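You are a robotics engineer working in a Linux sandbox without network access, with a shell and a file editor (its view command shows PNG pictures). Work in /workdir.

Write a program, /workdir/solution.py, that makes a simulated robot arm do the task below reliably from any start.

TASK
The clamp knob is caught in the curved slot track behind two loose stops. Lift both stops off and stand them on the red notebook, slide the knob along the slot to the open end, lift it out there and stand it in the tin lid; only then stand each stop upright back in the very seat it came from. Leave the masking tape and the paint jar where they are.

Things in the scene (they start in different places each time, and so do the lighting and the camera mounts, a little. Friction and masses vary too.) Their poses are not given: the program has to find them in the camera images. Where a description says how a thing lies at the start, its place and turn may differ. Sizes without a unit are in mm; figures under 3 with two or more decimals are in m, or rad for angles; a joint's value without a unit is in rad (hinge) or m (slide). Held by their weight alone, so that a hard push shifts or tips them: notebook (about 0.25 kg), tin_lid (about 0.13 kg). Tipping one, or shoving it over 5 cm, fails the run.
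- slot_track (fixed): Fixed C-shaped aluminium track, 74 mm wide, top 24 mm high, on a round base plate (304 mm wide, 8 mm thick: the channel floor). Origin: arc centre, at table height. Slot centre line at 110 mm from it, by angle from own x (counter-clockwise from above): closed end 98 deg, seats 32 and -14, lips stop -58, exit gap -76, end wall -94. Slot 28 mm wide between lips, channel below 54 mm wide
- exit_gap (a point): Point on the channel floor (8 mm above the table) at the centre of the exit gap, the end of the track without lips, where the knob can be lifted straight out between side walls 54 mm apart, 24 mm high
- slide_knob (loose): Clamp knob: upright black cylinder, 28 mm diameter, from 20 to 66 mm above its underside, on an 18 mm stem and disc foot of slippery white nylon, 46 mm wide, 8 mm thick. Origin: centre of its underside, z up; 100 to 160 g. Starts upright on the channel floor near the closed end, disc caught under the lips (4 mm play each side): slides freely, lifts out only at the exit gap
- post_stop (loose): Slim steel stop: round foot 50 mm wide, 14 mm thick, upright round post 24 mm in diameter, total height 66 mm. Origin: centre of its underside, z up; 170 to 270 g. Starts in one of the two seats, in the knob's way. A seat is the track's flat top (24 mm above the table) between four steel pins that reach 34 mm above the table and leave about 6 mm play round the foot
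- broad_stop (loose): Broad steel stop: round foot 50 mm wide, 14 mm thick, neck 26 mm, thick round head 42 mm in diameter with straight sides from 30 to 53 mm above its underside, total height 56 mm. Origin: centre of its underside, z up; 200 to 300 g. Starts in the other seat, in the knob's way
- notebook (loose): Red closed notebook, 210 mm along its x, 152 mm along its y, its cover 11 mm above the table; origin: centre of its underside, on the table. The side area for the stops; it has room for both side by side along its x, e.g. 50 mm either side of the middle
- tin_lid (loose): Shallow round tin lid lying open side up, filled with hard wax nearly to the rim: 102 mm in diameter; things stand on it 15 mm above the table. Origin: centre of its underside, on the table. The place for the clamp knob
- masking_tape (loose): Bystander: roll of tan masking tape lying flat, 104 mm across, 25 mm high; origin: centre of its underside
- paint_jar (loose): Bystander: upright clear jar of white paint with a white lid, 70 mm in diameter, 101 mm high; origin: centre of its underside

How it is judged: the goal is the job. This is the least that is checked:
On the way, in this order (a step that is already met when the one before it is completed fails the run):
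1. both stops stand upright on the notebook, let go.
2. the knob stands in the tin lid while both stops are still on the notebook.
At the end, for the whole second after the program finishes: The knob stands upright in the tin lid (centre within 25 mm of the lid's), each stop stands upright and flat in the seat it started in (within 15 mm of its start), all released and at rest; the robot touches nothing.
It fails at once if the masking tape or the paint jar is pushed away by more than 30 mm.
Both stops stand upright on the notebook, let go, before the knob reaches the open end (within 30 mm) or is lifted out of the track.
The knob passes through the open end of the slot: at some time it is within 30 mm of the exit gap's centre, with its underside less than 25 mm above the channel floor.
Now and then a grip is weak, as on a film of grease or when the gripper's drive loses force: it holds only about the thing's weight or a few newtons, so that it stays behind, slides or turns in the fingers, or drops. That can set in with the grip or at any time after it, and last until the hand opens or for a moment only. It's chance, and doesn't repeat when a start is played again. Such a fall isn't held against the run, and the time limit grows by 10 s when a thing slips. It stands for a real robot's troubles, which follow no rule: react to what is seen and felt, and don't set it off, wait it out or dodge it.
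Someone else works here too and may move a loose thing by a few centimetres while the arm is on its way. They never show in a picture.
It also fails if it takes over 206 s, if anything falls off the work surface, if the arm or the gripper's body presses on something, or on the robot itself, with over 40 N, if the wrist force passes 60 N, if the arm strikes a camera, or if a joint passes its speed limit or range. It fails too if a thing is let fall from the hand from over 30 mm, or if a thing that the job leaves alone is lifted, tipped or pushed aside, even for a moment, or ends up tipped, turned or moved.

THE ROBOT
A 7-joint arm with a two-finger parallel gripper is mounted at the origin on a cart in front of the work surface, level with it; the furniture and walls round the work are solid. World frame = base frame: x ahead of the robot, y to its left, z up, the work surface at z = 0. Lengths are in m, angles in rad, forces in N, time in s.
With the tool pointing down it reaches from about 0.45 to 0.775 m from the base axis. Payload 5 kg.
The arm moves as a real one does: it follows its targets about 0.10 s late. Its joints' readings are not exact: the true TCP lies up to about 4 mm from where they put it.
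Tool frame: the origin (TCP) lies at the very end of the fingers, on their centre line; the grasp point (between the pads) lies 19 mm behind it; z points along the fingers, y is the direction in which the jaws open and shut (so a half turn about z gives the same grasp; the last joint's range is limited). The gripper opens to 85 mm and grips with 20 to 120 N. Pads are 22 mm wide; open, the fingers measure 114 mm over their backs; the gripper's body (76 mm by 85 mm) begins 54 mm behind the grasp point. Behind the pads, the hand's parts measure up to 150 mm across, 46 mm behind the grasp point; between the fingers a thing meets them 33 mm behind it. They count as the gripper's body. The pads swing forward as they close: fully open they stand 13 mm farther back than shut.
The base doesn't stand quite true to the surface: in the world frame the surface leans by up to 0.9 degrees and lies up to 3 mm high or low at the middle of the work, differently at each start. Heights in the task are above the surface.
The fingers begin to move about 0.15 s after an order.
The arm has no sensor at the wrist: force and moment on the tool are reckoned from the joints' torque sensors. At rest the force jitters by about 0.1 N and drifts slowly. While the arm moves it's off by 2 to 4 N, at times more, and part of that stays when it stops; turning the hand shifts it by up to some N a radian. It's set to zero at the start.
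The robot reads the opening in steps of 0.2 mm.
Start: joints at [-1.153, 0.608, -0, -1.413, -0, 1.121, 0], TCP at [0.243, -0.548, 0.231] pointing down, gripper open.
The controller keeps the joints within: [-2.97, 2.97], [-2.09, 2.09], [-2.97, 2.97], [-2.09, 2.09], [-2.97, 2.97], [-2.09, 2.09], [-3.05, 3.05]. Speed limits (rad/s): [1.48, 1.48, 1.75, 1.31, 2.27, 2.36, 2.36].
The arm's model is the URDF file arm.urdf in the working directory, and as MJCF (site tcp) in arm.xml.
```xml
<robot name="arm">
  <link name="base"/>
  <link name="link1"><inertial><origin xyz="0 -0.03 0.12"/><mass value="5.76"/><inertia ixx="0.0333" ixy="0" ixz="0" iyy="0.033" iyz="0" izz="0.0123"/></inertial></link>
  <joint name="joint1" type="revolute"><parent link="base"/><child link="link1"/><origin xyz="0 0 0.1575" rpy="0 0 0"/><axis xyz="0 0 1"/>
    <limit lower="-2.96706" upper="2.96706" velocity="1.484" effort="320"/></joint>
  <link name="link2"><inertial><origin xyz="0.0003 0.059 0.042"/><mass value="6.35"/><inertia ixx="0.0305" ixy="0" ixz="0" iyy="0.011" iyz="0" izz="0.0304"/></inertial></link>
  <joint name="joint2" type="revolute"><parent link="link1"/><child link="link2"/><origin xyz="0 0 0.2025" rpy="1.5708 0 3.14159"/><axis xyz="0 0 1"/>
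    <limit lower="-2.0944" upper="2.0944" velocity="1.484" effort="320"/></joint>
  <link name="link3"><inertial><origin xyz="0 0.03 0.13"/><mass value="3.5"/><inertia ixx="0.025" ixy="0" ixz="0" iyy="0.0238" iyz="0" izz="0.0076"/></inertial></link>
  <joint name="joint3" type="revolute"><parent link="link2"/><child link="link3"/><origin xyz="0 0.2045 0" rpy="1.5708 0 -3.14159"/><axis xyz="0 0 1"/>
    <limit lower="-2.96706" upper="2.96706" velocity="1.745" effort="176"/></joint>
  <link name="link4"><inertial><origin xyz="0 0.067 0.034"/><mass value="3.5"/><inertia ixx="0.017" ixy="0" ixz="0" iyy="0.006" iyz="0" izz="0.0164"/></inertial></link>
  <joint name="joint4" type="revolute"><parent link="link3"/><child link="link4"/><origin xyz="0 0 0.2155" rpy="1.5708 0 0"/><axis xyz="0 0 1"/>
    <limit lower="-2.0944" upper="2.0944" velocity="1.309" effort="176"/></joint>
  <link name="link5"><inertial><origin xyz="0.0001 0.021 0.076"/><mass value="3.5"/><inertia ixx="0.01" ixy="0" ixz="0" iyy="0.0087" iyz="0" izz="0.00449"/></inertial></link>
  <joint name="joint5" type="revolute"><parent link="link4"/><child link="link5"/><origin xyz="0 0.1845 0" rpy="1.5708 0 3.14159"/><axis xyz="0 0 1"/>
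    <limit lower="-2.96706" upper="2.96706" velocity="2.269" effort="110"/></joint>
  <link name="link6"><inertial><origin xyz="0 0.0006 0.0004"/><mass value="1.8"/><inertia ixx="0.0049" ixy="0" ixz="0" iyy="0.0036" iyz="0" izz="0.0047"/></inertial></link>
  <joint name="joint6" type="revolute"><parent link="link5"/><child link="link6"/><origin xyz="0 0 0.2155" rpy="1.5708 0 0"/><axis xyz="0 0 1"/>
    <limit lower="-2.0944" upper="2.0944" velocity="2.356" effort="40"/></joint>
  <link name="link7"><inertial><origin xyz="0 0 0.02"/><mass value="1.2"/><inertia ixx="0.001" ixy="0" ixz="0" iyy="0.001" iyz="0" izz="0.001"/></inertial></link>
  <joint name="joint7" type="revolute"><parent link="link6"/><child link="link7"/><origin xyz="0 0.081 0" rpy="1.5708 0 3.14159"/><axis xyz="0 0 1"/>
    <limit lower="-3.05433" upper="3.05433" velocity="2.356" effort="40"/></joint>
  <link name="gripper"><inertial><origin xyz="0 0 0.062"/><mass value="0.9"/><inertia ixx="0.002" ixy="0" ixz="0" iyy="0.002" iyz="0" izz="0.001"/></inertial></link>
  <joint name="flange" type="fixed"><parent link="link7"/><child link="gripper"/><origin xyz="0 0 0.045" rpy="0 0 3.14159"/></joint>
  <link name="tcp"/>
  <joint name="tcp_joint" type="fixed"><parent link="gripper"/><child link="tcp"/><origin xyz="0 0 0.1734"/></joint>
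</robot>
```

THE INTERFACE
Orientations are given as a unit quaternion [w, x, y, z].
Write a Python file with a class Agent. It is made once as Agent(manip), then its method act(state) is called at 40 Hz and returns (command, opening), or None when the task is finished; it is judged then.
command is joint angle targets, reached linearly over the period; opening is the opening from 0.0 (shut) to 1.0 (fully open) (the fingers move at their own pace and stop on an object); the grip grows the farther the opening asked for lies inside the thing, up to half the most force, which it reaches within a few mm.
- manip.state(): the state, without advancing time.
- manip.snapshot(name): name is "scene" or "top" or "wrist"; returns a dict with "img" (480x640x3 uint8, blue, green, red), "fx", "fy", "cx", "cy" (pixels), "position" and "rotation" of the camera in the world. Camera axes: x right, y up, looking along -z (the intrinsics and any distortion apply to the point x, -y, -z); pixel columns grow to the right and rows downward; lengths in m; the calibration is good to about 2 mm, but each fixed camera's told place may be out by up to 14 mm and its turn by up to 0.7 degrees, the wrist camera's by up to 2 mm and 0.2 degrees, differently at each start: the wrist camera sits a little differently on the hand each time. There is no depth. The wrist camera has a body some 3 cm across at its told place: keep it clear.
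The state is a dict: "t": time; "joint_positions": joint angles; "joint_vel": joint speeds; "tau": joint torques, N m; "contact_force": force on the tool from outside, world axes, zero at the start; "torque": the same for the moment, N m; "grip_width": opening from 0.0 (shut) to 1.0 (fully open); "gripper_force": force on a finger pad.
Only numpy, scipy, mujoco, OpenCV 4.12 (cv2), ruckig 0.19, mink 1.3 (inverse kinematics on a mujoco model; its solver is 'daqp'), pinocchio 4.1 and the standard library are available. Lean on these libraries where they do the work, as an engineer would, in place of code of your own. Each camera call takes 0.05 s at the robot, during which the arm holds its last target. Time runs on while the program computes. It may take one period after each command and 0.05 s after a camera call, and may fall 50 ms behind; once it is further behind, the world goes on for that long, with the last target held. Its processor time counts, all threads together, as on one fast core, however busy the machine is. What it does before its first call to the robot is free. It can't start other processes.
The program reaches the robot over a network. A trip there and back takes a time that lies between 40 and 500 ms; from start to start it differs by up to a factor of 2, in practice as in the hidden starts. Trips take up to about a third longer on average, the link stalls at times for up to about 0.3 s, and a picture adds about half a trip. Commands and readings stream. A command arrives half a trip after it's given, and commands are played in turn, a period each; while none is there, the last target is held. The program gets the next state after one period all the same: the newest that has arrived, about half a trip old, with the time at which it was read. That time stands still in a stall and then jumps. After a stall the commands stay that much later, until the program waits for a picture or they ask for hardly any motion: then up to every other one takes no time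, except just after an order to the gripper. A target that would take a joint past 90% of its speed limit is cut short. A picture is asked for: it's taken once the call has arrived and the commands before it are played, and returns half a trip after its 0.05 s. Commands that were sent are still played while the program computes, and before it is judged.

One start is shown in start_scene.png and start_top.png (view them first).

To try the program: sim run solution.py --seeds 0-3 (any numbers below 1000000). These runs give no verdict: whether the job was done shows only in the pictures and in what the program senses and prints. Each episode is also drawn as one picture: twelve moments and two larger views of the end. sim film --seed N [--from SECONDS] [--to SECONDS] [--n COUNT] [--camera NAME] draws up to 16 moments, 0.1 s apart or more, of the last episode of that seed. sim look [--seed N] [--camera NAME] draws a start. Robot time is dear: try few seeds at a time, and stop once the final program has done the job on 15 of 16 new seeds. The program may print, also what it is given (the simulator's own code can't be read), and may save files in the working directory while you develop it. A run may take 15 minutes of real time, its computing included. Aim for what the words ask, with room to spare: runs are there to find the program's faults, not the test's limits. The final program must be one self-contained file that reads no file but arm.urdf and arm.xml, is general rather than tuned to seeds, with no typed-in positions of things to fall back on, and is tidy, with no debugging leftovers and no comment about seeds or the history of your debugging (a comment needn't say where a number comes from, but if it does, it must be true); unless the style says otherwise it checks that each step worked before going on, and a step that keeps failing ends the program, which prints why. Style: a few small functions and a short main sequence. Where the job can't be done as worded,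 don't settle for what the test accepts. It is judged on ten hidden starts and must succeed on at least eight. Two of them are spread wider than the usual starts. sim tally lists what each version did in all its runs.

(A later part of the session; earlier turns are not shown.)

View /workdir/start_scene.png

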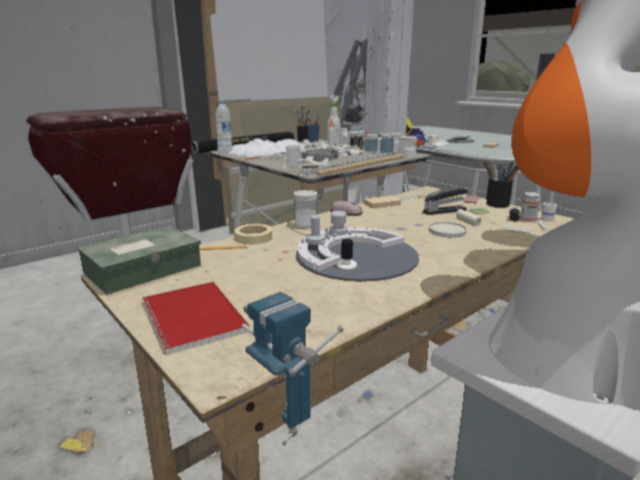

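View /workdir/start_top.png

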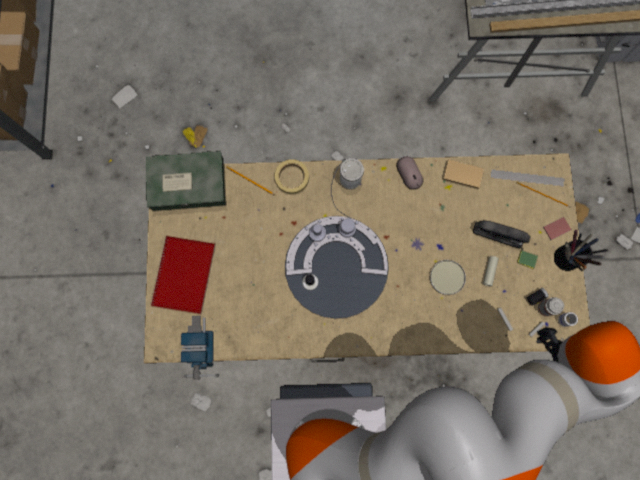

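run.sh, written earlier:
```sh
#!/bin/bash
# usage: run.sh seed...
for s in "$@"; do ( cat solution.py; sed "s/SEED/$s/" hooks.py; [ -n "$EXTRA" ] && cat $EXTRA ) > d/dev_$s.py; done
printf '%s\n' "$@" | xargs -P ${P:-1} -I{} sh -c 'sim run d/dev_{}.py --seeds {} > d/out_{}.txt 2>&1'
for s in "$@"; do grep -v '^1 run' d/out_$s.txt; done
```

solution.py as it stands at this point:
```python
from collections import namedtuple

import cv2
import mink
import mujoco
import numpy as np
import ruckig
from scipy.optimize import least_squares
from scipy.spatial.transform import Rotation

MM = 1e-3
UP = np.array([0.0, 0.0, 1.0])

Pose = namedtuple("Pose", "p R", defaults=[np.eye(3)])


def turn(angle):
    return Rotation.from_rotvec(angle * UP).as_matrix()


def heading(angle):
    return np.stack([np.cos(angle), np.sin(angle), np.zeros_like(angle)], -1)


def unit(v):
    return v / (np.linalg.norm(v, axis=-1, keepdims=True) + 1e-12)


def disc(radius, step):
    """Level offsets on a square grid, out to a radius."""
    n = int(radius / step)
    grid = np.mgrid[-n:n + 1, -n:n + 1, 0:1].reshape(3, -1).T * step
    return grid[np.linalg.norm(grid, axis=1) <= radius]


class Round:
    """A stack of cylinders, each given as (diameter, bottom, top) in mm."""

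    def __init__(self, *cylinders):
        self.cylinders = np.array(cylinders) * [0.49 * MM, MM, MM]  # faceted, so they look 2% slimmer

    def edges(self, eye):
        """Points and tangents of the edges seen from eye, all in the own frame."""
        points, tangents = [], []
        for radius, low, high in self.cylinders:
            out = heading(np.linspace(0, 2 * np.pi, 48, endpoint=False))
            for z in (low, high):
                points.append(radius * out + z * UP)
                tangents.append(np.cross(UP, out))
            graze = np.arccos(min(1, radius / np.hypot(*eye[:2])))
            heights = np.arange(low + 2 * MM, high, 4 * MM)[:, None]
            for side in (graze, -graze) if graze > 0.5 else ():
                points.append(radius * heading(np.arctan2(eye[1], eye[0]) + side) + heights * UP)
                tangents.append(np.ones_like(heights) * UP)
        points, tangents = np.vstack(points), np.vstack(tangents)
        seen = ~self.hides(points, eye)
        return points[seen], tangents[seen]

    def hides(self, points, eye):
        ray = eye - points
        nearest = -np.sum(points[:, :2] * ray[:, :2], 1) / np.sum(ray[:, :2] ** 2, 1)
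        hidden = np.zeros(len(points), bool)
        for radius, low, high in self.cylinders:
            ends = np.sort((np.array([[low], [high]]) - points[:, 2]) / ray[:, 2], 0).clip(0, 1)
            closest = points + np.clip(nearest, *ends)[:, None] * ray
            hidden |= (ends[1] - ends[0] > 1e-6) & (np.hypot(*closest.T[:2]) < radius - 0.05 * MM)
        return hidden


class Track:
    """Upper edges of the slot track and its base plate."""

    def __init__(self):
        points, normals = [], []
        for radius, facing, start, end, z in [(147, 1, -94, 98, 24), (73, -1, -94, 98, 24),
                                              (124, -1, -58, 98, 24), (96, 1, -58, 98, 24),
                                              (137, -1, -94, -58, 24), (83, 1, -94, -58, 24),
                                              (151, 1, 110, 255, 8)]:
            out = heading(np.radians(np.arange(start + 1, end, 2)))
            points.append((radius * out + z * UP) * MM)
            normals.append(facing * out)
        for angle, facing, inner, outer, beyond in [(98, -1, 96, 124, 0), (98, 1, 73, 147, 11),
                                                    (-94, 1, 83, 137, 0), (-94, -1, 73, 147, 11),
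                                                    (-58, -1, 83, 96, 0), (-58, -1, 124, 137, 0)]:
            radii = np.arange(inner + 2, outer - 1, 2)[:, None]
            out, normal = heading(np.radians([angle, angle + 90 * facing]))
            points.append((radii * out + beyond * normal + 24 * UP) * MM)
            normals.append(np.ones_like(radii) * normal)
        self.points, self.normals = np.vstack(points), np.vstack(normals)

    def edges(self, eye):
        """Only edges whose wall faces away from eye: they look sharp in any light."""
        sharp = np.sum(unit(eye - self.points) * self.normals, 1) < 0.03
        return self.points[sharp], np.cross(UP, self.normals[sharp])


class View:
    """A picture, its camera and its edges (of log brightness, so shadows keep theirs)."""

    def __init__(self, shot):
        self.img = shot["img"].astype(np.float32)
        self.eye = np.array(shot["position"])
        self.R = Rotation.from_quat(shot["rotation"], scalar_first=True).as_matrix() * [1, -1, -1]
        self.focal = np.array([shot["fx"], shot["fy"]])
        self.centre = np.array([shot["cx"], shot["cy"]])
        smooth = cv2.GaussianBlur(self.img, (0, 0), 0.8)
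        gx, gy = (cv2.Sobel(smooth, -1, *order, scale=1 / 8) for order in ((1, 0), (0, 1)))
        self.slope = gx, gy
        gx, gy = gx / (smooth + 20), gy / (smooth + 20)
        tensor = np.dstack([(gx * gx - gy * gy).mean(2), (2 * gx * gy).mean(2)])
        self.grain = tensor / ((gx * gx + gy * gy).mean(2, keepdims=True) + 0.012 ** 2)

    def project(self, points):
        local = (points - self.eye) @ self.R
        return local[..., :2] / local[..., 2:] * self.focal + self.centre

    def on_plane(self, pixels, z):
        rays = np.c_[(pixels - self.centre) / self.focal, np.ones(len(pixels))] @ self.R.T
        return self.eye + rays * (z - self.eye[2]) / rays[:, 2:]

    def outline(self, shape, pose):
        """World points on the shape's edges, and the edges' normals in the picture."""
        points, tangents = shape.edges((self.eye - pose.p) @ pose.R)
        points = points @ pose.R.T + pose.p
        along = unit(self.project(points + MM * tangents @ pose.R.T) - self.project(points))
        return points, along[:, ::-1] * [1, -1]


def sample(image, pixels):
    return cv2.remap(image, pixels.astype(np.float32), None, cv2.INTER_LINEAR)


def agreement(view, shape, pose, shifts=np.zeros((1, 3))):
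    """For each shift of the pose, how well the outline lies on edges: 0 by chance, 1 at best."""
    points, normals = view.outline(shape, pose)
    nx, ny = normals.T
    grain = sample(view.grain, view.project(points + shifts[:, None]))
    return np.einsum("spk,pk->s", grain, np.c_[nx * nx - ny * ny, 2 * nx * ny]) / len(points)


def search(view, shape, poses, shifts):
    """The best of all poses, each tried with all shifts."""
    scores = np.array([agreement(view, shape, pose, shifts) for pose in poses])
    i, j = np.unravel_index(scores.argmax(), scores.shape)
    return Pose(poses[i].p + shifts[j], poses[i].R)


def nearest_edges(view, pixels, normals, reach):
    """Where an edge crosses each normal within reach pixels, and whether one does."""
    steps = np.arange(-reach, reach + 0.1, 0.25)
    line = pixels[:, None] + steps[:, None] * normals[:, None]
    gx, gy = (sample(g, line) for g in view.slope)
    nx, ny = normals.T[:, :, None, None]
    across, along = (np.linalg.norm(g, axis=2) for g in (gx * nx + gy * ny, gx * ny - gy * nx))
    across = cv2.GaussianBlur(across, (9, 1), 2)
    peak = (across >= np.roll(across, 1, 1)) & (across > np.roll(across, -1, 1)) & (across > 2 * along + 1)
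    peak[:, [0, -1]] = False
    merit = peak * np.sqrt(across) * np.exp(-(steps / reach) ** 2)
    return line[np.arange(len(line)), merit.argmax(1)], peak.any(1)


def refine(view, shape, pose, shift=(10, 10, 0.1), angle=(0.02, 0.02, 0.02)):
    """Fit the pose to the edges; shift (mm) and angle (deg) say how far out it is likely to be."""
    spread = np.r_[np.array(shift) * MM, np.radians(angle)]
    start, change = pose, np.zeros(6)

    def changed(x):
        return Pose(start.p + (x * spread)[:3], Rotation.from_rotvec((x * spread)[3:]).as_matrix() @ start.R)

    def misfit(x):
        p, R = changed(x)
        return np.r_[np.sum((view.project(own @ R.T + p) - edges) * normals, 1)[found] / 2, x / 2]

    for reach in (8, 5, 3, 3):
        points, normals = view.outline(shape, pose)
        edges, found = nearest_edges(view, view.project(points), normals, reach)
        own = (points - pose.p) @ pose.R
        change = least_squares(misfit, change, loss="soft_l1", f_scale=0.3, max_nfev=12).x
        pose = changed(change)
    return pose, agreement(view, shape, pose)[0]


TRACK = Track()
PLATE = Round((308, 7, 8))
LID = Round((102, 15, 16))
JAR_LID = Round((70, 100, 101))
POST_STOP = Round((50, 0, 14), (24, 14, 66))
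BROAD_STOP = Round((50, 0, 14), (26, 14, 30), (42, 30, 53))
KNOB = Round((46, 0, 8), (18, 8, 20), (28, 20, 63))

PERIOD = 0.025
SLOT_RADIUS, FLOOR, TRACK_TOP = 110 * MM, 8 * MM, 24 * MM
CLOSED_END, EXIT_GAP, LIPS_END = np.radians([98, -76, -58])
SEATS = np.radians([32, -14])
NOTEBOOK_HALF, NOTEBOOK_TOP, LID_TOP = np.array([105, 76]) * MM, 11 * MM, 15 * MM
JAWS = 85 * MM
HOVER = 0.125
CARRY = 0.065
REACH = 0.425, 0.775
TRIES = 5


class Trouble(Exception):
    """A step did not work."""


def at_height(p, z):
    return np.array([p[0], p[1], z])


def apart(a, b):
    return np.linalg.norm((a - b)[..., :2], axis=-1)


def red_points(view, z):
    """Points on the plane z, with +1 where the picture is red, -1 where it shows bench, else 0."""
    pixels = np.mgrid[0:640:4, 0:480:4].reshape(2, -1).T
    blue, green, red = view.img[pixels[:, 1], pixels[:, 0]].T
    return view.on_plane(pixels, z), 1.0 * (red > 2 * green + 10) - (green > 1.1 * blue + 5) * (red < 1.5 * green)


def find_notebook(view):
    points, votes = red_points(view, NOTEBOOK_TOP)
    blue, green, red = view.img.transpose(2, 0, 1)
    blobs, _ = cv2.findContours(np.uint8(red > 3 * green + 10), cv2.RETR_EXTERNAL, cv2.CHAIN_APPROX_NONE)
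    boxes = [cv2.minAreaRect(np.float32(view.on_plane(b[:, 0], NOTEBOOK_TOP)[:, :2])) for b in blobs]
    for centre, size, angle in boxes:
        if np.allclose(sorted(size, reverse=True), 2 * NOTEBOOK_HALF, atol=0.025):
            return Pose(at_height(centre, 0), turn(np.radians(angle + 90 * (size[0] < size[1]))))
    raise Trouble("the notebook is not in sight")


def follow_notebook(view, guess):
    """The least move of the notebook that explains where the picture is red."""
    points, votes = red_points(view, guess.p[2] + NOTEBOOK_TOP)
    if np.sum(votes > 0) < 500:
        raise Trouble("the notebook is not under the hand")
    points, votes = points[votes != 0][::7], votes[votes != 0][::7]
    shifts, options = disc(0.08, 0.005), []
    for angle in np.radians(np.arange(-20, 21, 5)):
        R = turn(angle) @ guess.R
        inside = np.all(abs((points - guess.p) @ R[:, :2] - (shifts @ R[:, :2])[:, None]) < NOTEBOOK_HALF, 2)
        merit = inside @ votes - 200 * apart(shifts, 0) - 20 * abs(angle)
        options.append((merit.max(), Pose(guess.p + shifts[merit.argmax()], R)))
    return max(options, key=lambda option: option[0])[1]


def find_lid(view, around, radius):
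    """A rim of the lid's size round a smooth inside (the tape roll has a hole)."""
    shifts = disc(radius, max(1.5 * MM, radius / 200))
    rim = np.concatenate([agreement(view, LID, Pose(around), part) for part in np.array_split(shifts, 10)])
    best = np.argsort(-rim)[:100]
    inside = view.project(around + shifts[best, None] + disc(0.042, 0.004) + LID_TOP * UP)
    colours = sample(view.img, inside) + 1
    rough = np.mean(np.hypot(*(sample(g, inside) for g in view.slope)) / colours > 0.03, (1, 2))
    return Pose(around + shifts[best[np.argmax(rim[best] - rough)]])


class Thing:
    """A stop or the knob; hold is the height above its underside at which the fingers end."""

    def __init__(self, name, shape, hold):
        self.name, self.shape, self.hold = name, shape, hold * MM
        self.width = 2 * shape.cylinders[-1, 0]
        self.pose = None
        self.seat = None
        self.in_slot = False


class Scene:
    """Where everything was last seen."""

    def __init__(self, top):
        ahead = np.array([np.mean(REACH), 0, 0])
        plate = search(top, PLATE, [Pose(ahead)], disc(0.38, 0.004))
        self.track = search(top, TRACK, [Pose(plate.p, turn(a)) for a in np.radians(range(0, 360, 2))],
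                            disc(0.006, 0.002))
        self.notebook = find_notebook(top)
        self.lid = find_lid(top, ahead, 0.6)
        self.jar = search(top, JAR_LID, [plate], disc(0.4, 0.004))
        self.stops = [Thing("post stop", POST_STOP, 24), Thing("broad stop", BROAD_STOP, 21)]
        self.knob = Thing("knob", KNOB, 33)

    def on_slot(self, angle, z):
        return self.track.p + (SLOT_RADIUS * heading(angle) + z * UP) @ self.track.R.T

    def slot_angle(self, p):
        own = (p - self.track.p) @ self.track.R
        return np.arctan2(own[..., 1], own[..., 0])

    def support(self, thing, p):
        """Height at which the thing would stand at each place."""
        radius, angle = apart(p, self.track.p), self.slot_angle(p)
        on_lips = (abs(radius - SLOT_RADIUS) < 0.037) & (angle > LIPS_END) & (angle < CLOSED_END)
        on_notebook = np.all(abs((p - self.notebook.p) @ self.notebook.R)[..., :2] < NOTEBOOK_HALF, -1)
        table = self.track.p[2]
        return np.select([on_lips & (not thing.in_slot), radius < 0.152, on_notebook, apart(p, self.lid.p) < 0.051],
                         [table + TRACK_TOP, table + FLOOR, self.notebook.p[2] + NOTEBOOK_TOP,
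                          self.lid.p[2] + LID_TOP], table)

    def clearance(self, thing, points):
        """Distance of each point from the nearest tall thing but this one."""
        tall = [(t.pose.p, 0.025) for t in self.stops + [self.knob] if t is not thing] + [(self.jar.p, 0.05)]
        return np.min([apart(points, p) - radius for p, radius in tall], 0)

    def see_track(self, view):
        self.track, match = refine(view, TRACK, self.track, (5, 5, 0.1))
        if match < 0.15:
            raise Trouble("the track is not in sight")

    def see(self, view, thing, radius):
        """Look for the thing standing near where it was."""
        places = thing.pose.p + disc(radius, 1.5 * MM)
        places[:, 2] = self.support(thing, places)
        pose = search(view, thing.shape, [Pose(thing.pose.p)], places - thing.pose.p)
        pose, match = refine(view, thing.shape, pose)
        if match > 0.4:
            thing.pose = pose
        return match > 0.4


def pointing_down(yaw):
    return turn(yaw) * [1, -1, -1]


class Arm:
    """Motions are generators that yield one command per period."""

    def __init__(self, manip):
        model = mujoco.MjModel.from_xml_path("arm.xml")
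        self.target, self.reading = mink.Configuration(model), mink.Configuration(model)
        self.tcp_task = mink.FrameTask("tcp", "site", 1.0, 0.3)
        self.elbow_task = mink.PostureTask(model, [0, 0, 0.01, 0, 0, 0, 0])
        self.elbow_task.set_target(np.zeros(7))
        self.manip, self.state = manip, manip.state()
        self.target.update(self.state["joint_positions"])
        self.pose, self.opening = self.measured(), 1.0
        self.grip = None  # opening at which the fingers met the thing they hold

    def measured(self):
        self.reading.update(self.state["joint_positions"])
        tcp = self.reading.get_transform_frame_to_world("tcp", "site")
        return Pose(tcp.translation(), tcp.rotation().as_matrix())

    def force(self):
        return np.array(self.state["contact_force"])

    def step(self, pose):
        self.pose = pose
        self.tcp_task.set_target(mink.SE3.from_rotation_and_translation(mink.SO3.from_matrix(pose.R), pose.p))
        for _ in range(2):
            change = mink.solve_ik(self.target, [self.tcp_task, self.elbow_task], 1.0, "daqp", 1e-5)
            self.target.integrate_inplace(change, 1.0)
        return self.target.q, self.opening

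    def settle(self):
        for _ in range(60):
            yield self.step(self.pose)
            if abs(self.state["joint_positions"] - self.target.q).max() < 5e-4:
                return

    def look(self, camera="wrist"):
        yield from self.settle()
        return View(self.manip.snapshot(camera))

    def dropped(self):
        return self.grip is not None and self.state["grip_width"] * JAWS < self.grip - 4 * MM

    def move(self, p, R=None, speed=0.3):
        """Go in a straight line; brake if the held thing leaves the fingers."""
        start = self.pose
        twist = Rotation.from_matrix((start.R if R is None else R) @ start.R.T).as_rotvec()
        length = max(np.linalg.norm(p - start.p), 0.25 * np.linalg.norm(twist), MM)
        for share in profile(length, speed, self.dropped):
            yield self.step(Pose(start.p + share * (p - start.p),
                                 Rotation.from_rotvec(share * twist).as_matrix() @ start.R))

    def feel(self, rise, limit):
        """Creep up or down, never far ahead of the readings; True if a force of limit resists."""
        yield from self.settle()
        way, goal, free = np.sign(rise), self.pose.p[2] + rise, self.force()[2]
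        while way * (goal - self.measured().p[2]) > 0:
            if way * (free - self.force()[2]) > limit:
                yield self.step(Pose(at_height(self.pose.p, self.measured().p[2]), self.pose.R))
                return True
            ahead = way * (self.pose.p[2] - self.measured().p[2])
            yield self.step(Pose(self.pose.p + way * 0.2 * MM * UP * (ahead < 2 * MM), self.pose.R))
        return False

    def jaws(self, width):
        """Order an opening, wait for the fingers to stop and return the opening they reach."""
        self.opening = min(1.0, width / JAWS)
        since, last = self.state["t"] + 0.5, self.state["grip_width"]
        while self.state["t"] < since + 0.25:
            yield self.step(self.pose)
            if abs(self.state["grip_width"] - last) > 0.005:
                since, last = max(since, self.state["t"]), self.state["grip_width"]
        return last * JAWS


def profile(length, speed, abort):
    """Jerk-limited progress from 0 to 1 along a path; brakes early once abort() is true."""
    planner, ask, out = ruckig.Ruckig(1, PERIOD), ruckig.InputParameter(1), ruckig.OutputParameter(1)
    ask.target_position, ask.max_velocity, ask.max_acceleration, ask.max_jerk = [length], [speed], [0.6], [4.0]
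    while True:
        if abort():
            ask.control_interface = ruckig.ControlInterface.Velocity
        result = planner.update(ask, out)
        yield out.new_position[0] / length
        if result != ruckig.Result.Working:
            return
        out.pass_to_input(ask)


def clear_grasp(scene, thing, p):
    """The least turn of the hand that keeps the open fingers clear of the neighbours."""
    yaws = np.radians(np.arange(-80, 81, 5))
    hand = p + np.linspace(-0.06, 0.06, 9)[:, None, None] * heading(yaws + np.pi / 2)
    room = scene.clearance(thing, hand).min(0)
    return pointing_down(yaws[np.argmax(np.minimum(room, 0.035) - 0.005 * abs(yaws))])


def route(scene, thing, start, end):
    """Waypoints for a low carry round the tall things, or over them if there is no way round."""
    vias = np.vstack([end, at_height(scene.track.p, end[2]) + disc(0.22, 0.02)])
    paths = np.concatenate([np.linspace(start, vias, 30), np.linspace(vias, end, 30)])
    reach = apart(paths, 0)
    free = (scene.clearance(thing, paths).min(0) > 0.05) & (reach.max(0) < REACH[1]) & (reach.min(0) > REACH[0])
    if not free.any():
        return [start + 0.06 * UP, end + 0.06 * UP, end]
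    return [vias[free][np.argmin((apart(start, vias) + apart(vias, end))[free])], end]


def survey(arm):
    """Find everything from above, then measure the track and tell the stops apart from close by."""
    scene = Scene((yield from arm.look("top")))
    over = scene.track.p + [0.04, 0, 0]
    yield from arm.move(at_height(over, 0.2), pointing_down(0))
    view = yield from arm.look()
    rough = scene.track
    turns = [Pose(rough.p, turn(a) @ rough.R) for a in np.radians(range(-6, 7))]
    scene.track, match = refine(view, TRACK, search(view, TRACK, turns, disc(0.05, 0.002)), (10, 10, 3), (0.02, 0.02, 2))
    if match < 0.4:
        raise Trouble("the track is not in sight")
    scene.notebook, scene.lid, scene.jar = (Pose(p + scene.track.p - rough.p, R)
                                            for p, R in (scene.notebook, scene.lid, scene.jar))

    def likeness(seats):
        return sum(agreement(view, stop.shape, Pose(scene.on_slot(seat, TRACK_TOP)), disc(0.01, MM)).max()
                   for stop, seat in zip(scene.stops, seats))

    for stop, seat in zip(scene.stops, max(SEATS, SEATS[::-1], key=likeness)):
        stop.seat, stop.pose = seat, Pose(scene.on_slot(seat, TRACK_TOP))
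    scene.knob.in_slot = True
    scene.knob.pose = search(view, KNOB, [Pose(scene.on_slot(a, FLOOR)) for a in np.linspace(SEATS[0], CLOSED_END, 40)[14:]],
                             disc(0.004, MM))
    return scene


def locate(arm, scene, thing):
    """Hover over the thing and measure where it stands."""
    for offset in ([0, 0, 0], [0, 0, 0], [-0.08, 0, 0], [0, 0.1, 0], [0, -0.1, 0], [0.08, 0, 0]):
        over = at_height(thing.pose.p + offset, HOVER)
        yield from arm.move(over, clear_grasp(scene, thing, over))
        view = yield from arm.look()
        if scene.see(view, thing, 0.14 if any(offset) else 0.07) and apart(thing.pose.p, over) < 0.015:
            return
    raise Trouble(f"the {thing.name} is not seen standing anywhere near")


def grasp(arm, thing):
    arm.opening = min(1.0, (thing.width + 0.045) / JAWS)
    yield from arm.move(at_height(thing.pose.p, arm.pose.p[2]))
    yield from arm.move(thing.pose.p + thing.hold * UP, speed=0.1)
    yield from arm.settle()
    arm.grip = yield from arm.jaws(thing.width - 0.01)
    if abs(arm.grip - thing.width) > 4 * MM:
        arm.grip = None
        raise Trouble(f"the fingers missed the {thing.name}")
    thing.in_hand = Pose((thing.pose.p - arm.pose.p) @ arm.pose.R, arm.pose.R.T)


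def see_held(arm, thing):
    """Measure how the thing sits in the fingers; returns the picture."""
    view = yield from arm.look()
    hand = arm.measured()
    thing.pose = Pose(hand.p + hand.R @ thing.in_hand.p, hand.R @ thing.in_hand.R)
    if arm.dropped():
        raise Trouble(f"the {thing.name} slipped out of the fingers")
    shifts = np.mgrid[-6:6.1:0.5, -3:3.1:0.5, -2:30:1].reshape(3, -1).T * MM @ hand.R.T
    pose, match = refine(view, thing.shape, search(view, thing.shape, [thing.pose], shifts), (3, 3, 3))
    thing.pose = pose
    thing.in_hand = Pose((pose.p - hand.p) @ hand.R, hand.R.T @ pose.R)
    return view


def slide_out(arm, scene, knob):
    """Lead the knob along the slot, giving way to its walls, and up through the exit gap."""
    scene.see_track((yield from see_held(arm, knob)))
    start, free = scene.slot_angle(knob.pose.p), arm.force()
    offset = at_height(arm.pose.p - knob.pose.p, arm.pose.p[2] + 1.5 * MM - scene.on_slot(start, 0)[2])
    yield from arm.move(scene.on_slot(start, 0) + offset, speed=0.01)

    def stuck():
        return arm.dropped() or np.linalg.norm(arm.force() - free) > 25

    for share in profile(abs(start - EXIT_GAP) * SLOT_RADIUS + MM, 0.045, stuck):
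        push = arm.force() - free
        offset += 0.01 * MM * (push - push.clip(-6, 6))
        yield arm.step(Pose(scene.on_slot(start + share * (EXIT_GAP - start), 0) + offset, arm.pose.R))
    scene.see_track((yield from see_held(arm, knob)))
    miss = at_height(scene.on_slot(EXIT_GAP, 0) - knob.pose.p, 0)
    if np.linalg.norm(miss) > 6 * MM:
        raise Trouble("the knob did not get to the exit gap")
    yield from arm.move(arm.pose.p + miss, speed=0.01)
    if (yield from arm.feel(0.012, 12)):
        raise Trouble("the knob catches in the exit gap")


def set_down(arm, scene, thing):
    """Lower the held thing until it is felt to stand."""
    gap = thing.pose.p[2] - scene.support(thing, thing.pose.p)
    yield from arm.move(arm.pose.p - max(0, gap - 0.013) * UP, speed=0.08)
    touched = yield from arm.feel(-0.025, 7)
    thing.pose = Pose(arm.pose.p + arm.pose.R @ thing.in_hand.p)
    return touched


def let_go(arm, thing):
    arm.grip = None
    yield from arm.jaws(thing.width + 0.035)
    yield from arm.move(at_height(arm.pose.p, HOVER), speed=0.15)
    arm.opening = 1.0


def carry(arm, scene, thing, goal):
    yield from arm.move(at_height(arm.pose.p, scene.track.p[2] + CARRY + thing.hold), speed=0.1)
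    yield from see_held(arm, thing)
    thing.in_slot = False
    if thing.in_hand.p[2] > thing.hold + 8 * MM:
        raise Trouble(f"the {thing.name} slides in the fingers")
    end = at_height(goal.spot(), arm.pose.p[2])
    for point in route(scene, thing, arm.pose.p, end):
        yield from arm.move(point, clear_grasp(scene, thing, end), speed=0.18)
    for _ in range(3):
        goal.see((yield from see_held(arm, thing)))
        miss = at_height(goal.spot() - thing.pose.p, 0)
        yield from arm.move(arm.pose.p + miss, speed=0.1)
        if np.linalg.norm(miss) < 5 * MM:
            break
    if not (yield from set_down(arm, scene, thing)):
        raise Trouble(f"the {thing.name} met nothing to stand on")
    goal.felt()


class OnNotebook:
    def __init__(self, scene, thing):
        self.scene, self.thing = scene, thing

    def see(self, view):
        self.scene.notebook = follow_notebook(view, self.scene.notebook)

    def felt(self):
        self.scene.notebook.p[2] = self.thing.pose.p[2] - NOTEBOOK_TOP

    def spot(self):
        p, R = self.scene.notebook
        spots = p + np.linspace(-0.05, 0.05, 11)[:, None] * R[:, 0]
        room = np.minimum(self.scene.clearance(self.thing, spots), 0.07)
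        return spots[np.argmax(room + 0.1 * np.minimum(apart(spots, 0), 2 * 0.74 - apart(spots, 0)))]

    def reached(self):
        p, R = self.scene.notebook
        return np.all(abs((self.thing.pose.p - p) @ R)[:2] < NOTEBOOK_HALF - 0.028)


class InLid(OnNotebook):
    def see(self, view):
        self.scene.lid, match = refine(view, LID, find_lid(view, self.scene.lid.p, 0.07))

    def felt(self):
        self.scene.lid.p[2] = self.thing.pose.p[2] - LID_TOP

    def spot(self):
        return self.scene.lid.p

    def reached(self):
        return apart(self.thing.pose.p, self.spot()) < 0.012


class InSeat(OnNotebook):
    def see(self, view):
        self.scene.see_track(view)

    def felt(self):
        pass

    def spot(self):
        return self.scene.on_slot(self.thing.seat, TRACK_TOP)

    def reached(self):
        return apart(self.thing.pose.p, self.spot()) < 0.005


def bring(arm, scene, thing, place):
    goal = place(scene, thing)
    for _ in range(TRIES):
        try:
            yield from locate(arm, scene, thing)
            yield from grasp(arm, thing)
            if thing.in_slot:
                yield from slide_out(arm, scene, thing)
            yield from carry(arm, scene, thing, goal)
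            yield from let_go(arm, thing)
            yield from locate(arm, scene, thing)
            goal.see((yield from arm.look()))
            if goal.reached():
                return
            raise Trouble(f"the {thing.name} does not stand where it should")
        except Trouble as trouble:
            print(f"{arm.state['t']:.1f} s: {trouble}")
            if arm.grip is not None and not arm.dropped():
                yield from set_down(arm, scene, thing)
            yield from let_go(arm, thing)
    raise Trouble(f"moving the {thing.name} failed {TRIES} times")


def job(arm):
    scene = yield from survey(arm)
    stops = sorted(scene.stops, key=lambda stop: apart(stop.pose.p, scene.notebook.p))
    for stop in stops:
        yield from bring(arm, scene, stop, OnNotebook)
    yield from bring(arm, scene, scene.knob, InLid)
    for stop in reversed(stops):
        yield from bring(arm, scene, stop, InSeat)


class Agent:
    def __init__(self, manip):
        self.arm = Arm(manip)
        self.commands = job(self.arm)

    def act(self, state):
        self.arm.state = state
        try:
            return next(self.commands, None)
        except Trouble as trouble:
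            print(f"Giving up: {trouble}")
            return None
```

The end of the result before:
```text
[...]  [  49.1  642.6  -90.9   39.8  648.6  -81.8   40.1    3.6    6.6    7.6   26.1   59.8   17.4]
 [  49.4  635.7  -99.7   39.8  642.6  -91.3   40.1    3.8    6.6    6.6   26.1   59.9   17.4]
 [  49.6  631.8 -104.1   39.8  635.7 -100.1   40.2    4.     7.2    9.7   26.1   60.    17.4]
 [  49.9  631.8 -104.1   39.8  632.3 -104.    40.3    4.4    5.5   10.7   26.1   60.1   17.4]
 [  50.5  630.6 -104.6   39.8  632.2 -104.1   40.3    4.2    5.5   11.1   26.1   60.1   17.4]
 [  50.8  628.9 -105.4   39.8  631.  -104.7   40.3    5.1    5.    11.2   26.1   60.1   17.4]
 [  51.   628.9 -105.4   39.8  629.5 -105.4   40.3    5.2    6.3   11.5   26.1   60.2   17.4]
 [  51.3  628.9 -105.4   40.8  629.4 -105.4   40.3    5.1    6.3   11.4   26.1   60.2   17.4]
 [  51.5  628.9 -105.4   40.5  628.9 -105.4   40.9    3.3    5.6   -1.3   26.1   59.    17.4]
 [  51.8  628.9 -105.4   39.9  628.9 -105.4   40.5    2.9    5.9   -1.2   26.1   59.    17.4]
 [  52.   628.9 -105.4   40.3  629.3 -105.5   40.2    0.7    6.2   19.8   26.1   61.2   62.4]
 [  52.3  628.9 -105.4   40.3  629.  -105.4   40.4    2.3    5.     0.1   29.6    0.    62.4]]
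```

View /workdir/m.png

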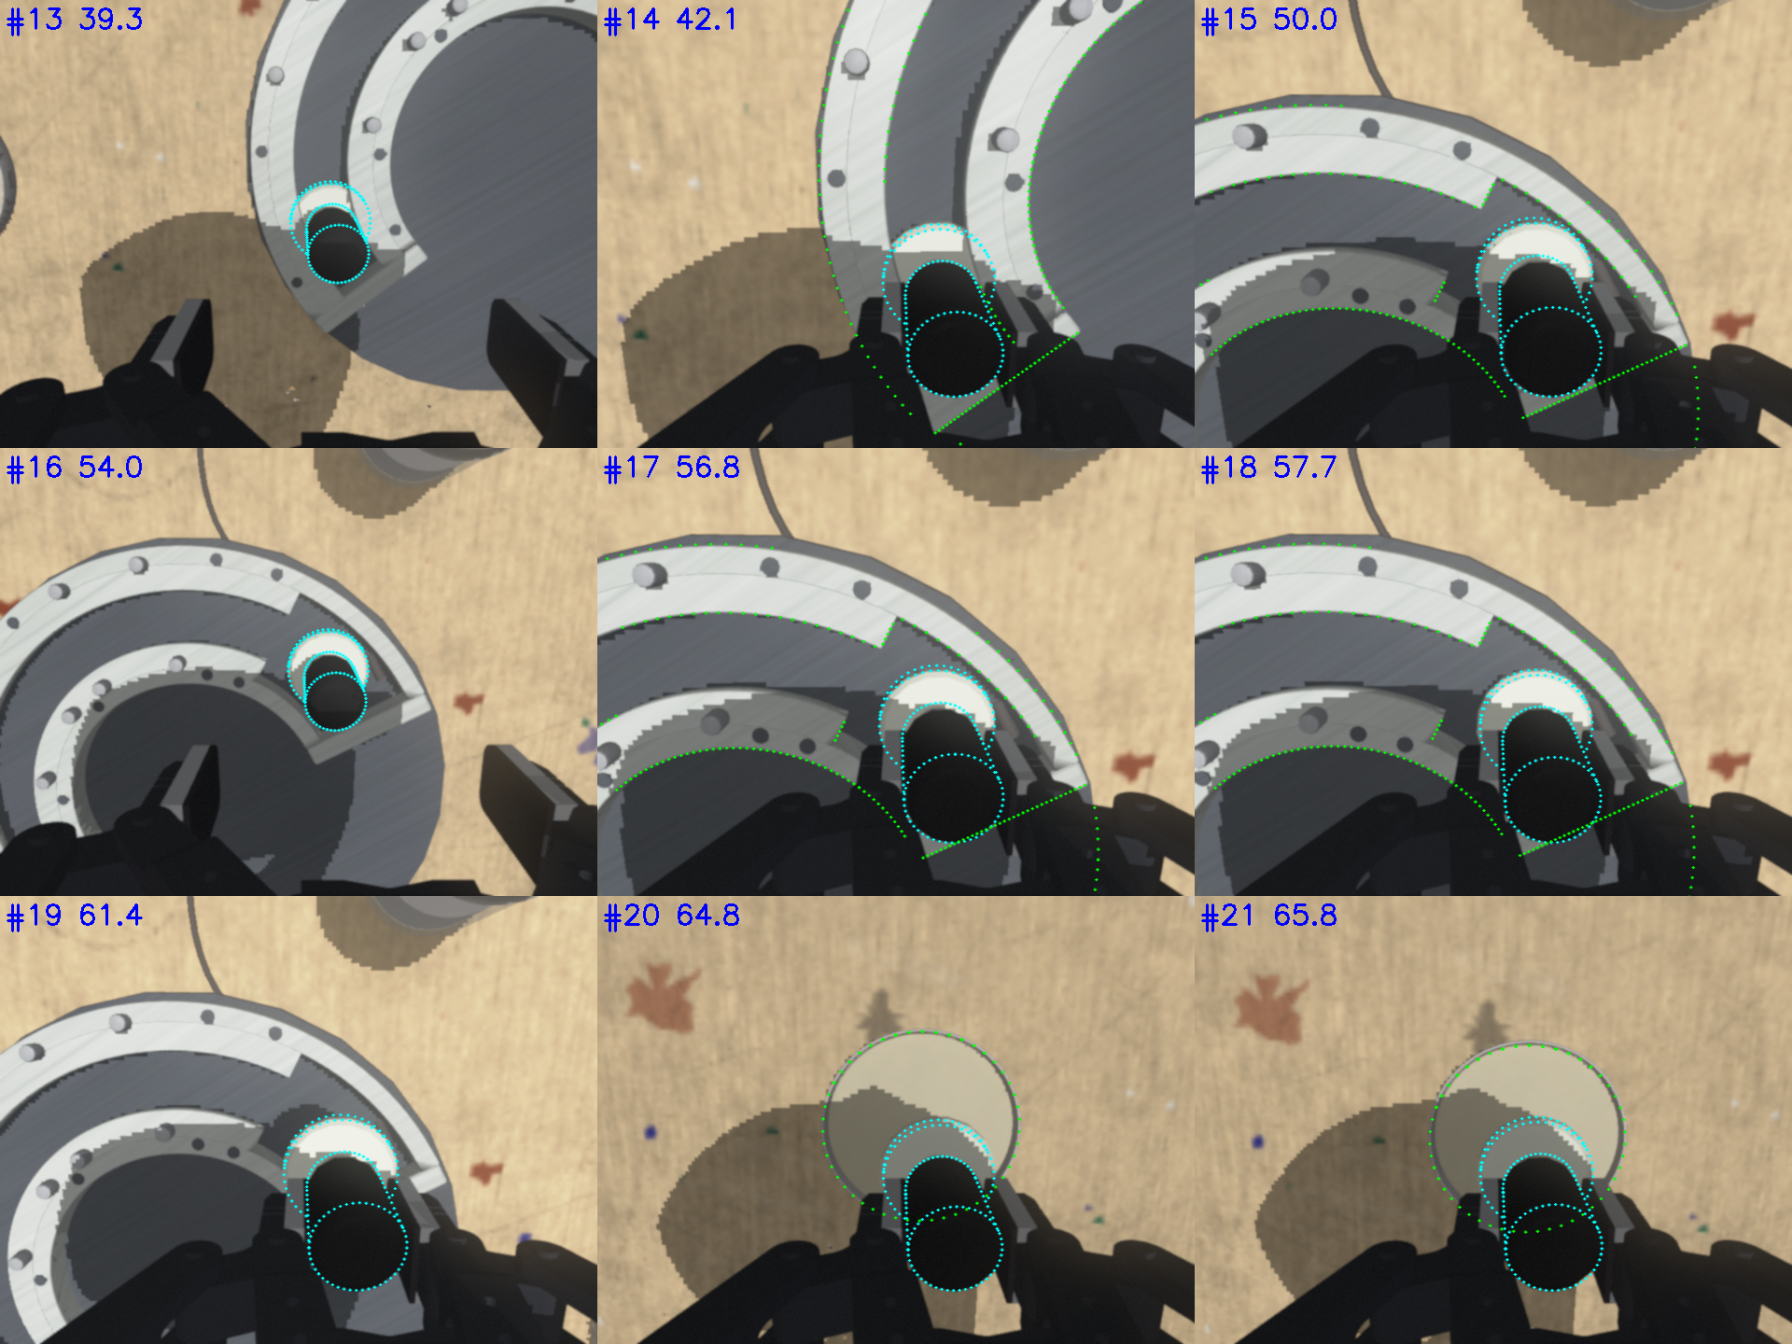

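```bash
cd /workdir; cat > t3.py <<'E'
from solution import *
import pickle
L=pickle.load(open('d/run_1.pkl','rb'))
def go(name,c,hold,keys):
    F=[(View(L['shots'][i]),Pose(*p),Pose(*L['shots'][i]['hand']),w) for i,n,p,m,w in L['fits'] if n==name]
    def sc(c):
        S=Round(*c);r=[]
        for v,p,h,w in F:
            p=Pose(h.p-hold*MM*UP) if w=='see_held' else p
            r.append(agreement(v,S,p,disc(.002,.00025)).max())
        return np.mean(r)
    c=np.array(c,float);b=sc(c);print(b)
    for it in range(3):
        for k in keys:
            for d in(-2,-1,-.5,.5,1,2):
                e=c.copy();e[k]+=d;s=sc(e)
                if s>b+.002:b,c=s,e
    print(name,b,c.tolist())
go('KNOB',[(46,0,8),(18,8,20),(28,20,63)],33,[(0,0),(0,1),(0,2),(2,0),(2,1),(2,2)])
go('POST_STOP',[(50,0,14),(24,14,66)],24,[(0,0),(0,1),(0,2),(1,0),(1,1),(1,2)])
go('BROAD_STOP',[(50,0,14),(26,14,30),(42,30,53)],21,[(0,0),(0,1),(0,2),(2,0),(2,1),(2,2)])
E
python3 t3.py
```

```text
0.5504413329987937
KNOB 0.6790069089520411 [[46.0, 4.5, 6.0], [18.0, 8.0, 20.0], [27.0, 24.5, 62.0]]
0.6886721050871862
POST_STOP 0.8033873043995512 [[48.5, 0.0, 14.5], [23.0, 14.0, 66.0]]
0.829996126816523
BROAD_STOP 0.8412527407851542 [[50.0, 2.0, 14.0], [26.0, 14.0, 30.0], [42.0, 31.5, 53.0]]
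```

```bash
cd /workdir; cat > ed.py <<'E'
import re
class Ed:
    def __init__(s): s.s=open('solution.py').read()
    def rep(s,a,b):
        assert s.s.count(a)==1,(s.s.count(a),a); s.s=s.s.replace(a,b)
    def between(s,a,b,new):
        i=s.s.index(a);j=s.s.index(b,i+1);s.s=s.s[:i]+new+s.s[j:]
    def save(s): open('solution.py','w').write(s.s)
E
python3 - <<'E'
from ed import Ed
e=Ed()
e.rep("Round((50, 0, 14), (24, 14, 66))","Round((49, 0, 14), (23, 14, 66))")
e.rep("Round((50, 0, 14), (26, 14, 30), (42, 30, 53))","Round((50, 1, 14), (26, 14, 31), (42, 31, 53))")
e.rep("Round((46, 0, 8), (18, 8, 20), (28, 20, 63))","Round((46, 3, 6), (18, 6, 24), (27, 24, 62))")
e.between("    def feel(","    def jaws",'''    def feel(self, rise, limit):
        """Creep up or down, never far ahead of the readings; True if a force of limit resists."""
        yield from self.settle()
        way, goal = np.sign(rise), self.pose.p[2] + rise
        free = self.free[2] if rise > 0 else min(self.force()[2], self.free[2] + 3)
        while way * (goal - self.measured().p[2]) > 0 and not self.dropped():
            if way * (free - self.force()[2]) > limit:
                yield self.step(Pose(at_height(self.pose.p, self.measured().p[2]), self.pose.R))
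                return True
            ahead = way * (self.pose.p[2] - self.measured().p[2])
            yield self.step(Pose(self.pose.p + way * 0.1 * MM * UP * (ahead < 0.9 * MM), self.pose.R))
        return False

''')
e.rep("        self.grip = None  #","        self.free = self.force()  # the force reading just before the last grasp\n        self.grip = None  #")
e.rep("    arm.grip = yield from","    arm.free = arm.force()\n    arm.grip = yield from")
e.between("    shifts = np.mgrid[-6","    return view",'''    pose, match = refine(view, thing.shape, search(view, thing.shape, [thing.pose], disc(3 * MM, 0.5 * MM)))
    swings = [swung(thing.pose, hand.p - GRASP_DEPTH * hand.R[:, 2], a * hand.R[:, 1]) for a in np.radians(range(-20, 21, 10))]
    slides = np.mgrid[-10:11, 0:1, -4:32:2].reshape(3, -1).T * MM + [0, (pose.p - thing.pose.p) @ hand.R[:, 1], 0]
    slid, slid_match = refine(view, thing.shape, search(view, thing.shape, swings, slides @ hand.R.T), (3, 3, 3), (3, 3, 3))
    thing.pose = slid if slid_match > match + 0.1 else pose
    thing.in_hand = Pose((thing.pose.p - hand.p) @ hand.R, hand.R.T @ thing.pose.R)
''')
e.rep("def apart(",'''def swung(pose, pivot, twist):
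    R = Rotation.from_rotvec(twist).as_matrix()
    return Pose(pivot + R @ (pose.p - pivot), R @ pose.R)


def apart(''')
e.rep("JAWS = 85 * MM","JAWS, GRASP_DEPTH = 85 * MM, 19 * MM")
e.rep("scene.slot_angle(knob.pose.p), arm.force()","scene.slot_angle(knob.pose.p), arm.free")
e.rep("+ 1.5 * MM - scene","+ 2 * MM - scene")
e.rep("offset, speed=0.01)\n","offset, speed=0.01)\n    yield from arm.settle()\n")
e.rep("push.clip(-6, 6)","push.clip([-8, -8, -6], [8, 8, 3])")
e.rep("arm.feel(0.012, 12)","arm.feel(0.008, 12)")
e.rep("arm.feel(-0.025, 7)","arm.feel(-0.025, 4)")
e.rep("gap - 0.013","gap - 0.005 - 0.016 * apart(thing.pose.p, scene.track.p)")
e.save()
E
time P=4 ./run.sh 2 3 4 5 6 7
```

```text
seed 2: ran (104.68 s, 3.99 s of it while the program computed)
  peaks (forces smoothed over 0.04 s; joint_speed as a share of its limit): {'wrist_N': 21.19, 'joint_speed': 0.53}; upsets: ['notebook was moved 19 mm at 12.7 s']
seed 2 drawn, picture: /workdir/pics/film_8_2.png
seed 3: ran (93.27 s, 4.14 s of it while the program computed)
  peaks (forces smoothed over 0.04 s; joint_speed as a share of its limit): {'wrist_N': 20.38, 'joint_speed': 0.42}; upsets: ['notebook was moved 25 mm at 2.6 s']
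seed 3 drawn, picture: /workdir/pics/film_9_3.png
seed 4: ran (103.01 s, 3.68 s of it while the program computed)
  peaks (forces smoothed over 0.04 s; joint_speed as a share of its limit): {'wrist_N': 20.37, 'joint_speed': 0.5}
seed 4 drawn, picture: /workdir/pics/film_7_4.png
seed 5: ran (100.22 s, 3.57 s of it while the program computed)
  peaks (forces smoothed over 0.04 s; joint_speed as a share of its limit): {'wrist_N': 22.44, 'joint_speed': 0.47}
seed 5 drawn, picture: /workdir/pics/film_6_5.png
seed 6: ran (104.68 s, 3.72 s of it while the program computed)
  peaks (forces smoothed over 0.04 s; joint_speed as a share of its limit): {'wrist_N': 20.93, 'joint_speed': 0.52}
seed 6 drawn, picture: /workdir/pics/film_10_6.png
seed 7: ran (100.57 s, 3.6 s of it while the program computed)
  peaks (forces smoothed over 0.04 s; joint_speed as a share of its limit): {'wrist_N': 26.35, 'joint_speed': 0.53}
seed 7 drawn, picture: /workdir/pics/film_11_7.png

real	4m45.377s
user	0m0.263s
sys	0m0.080s
```

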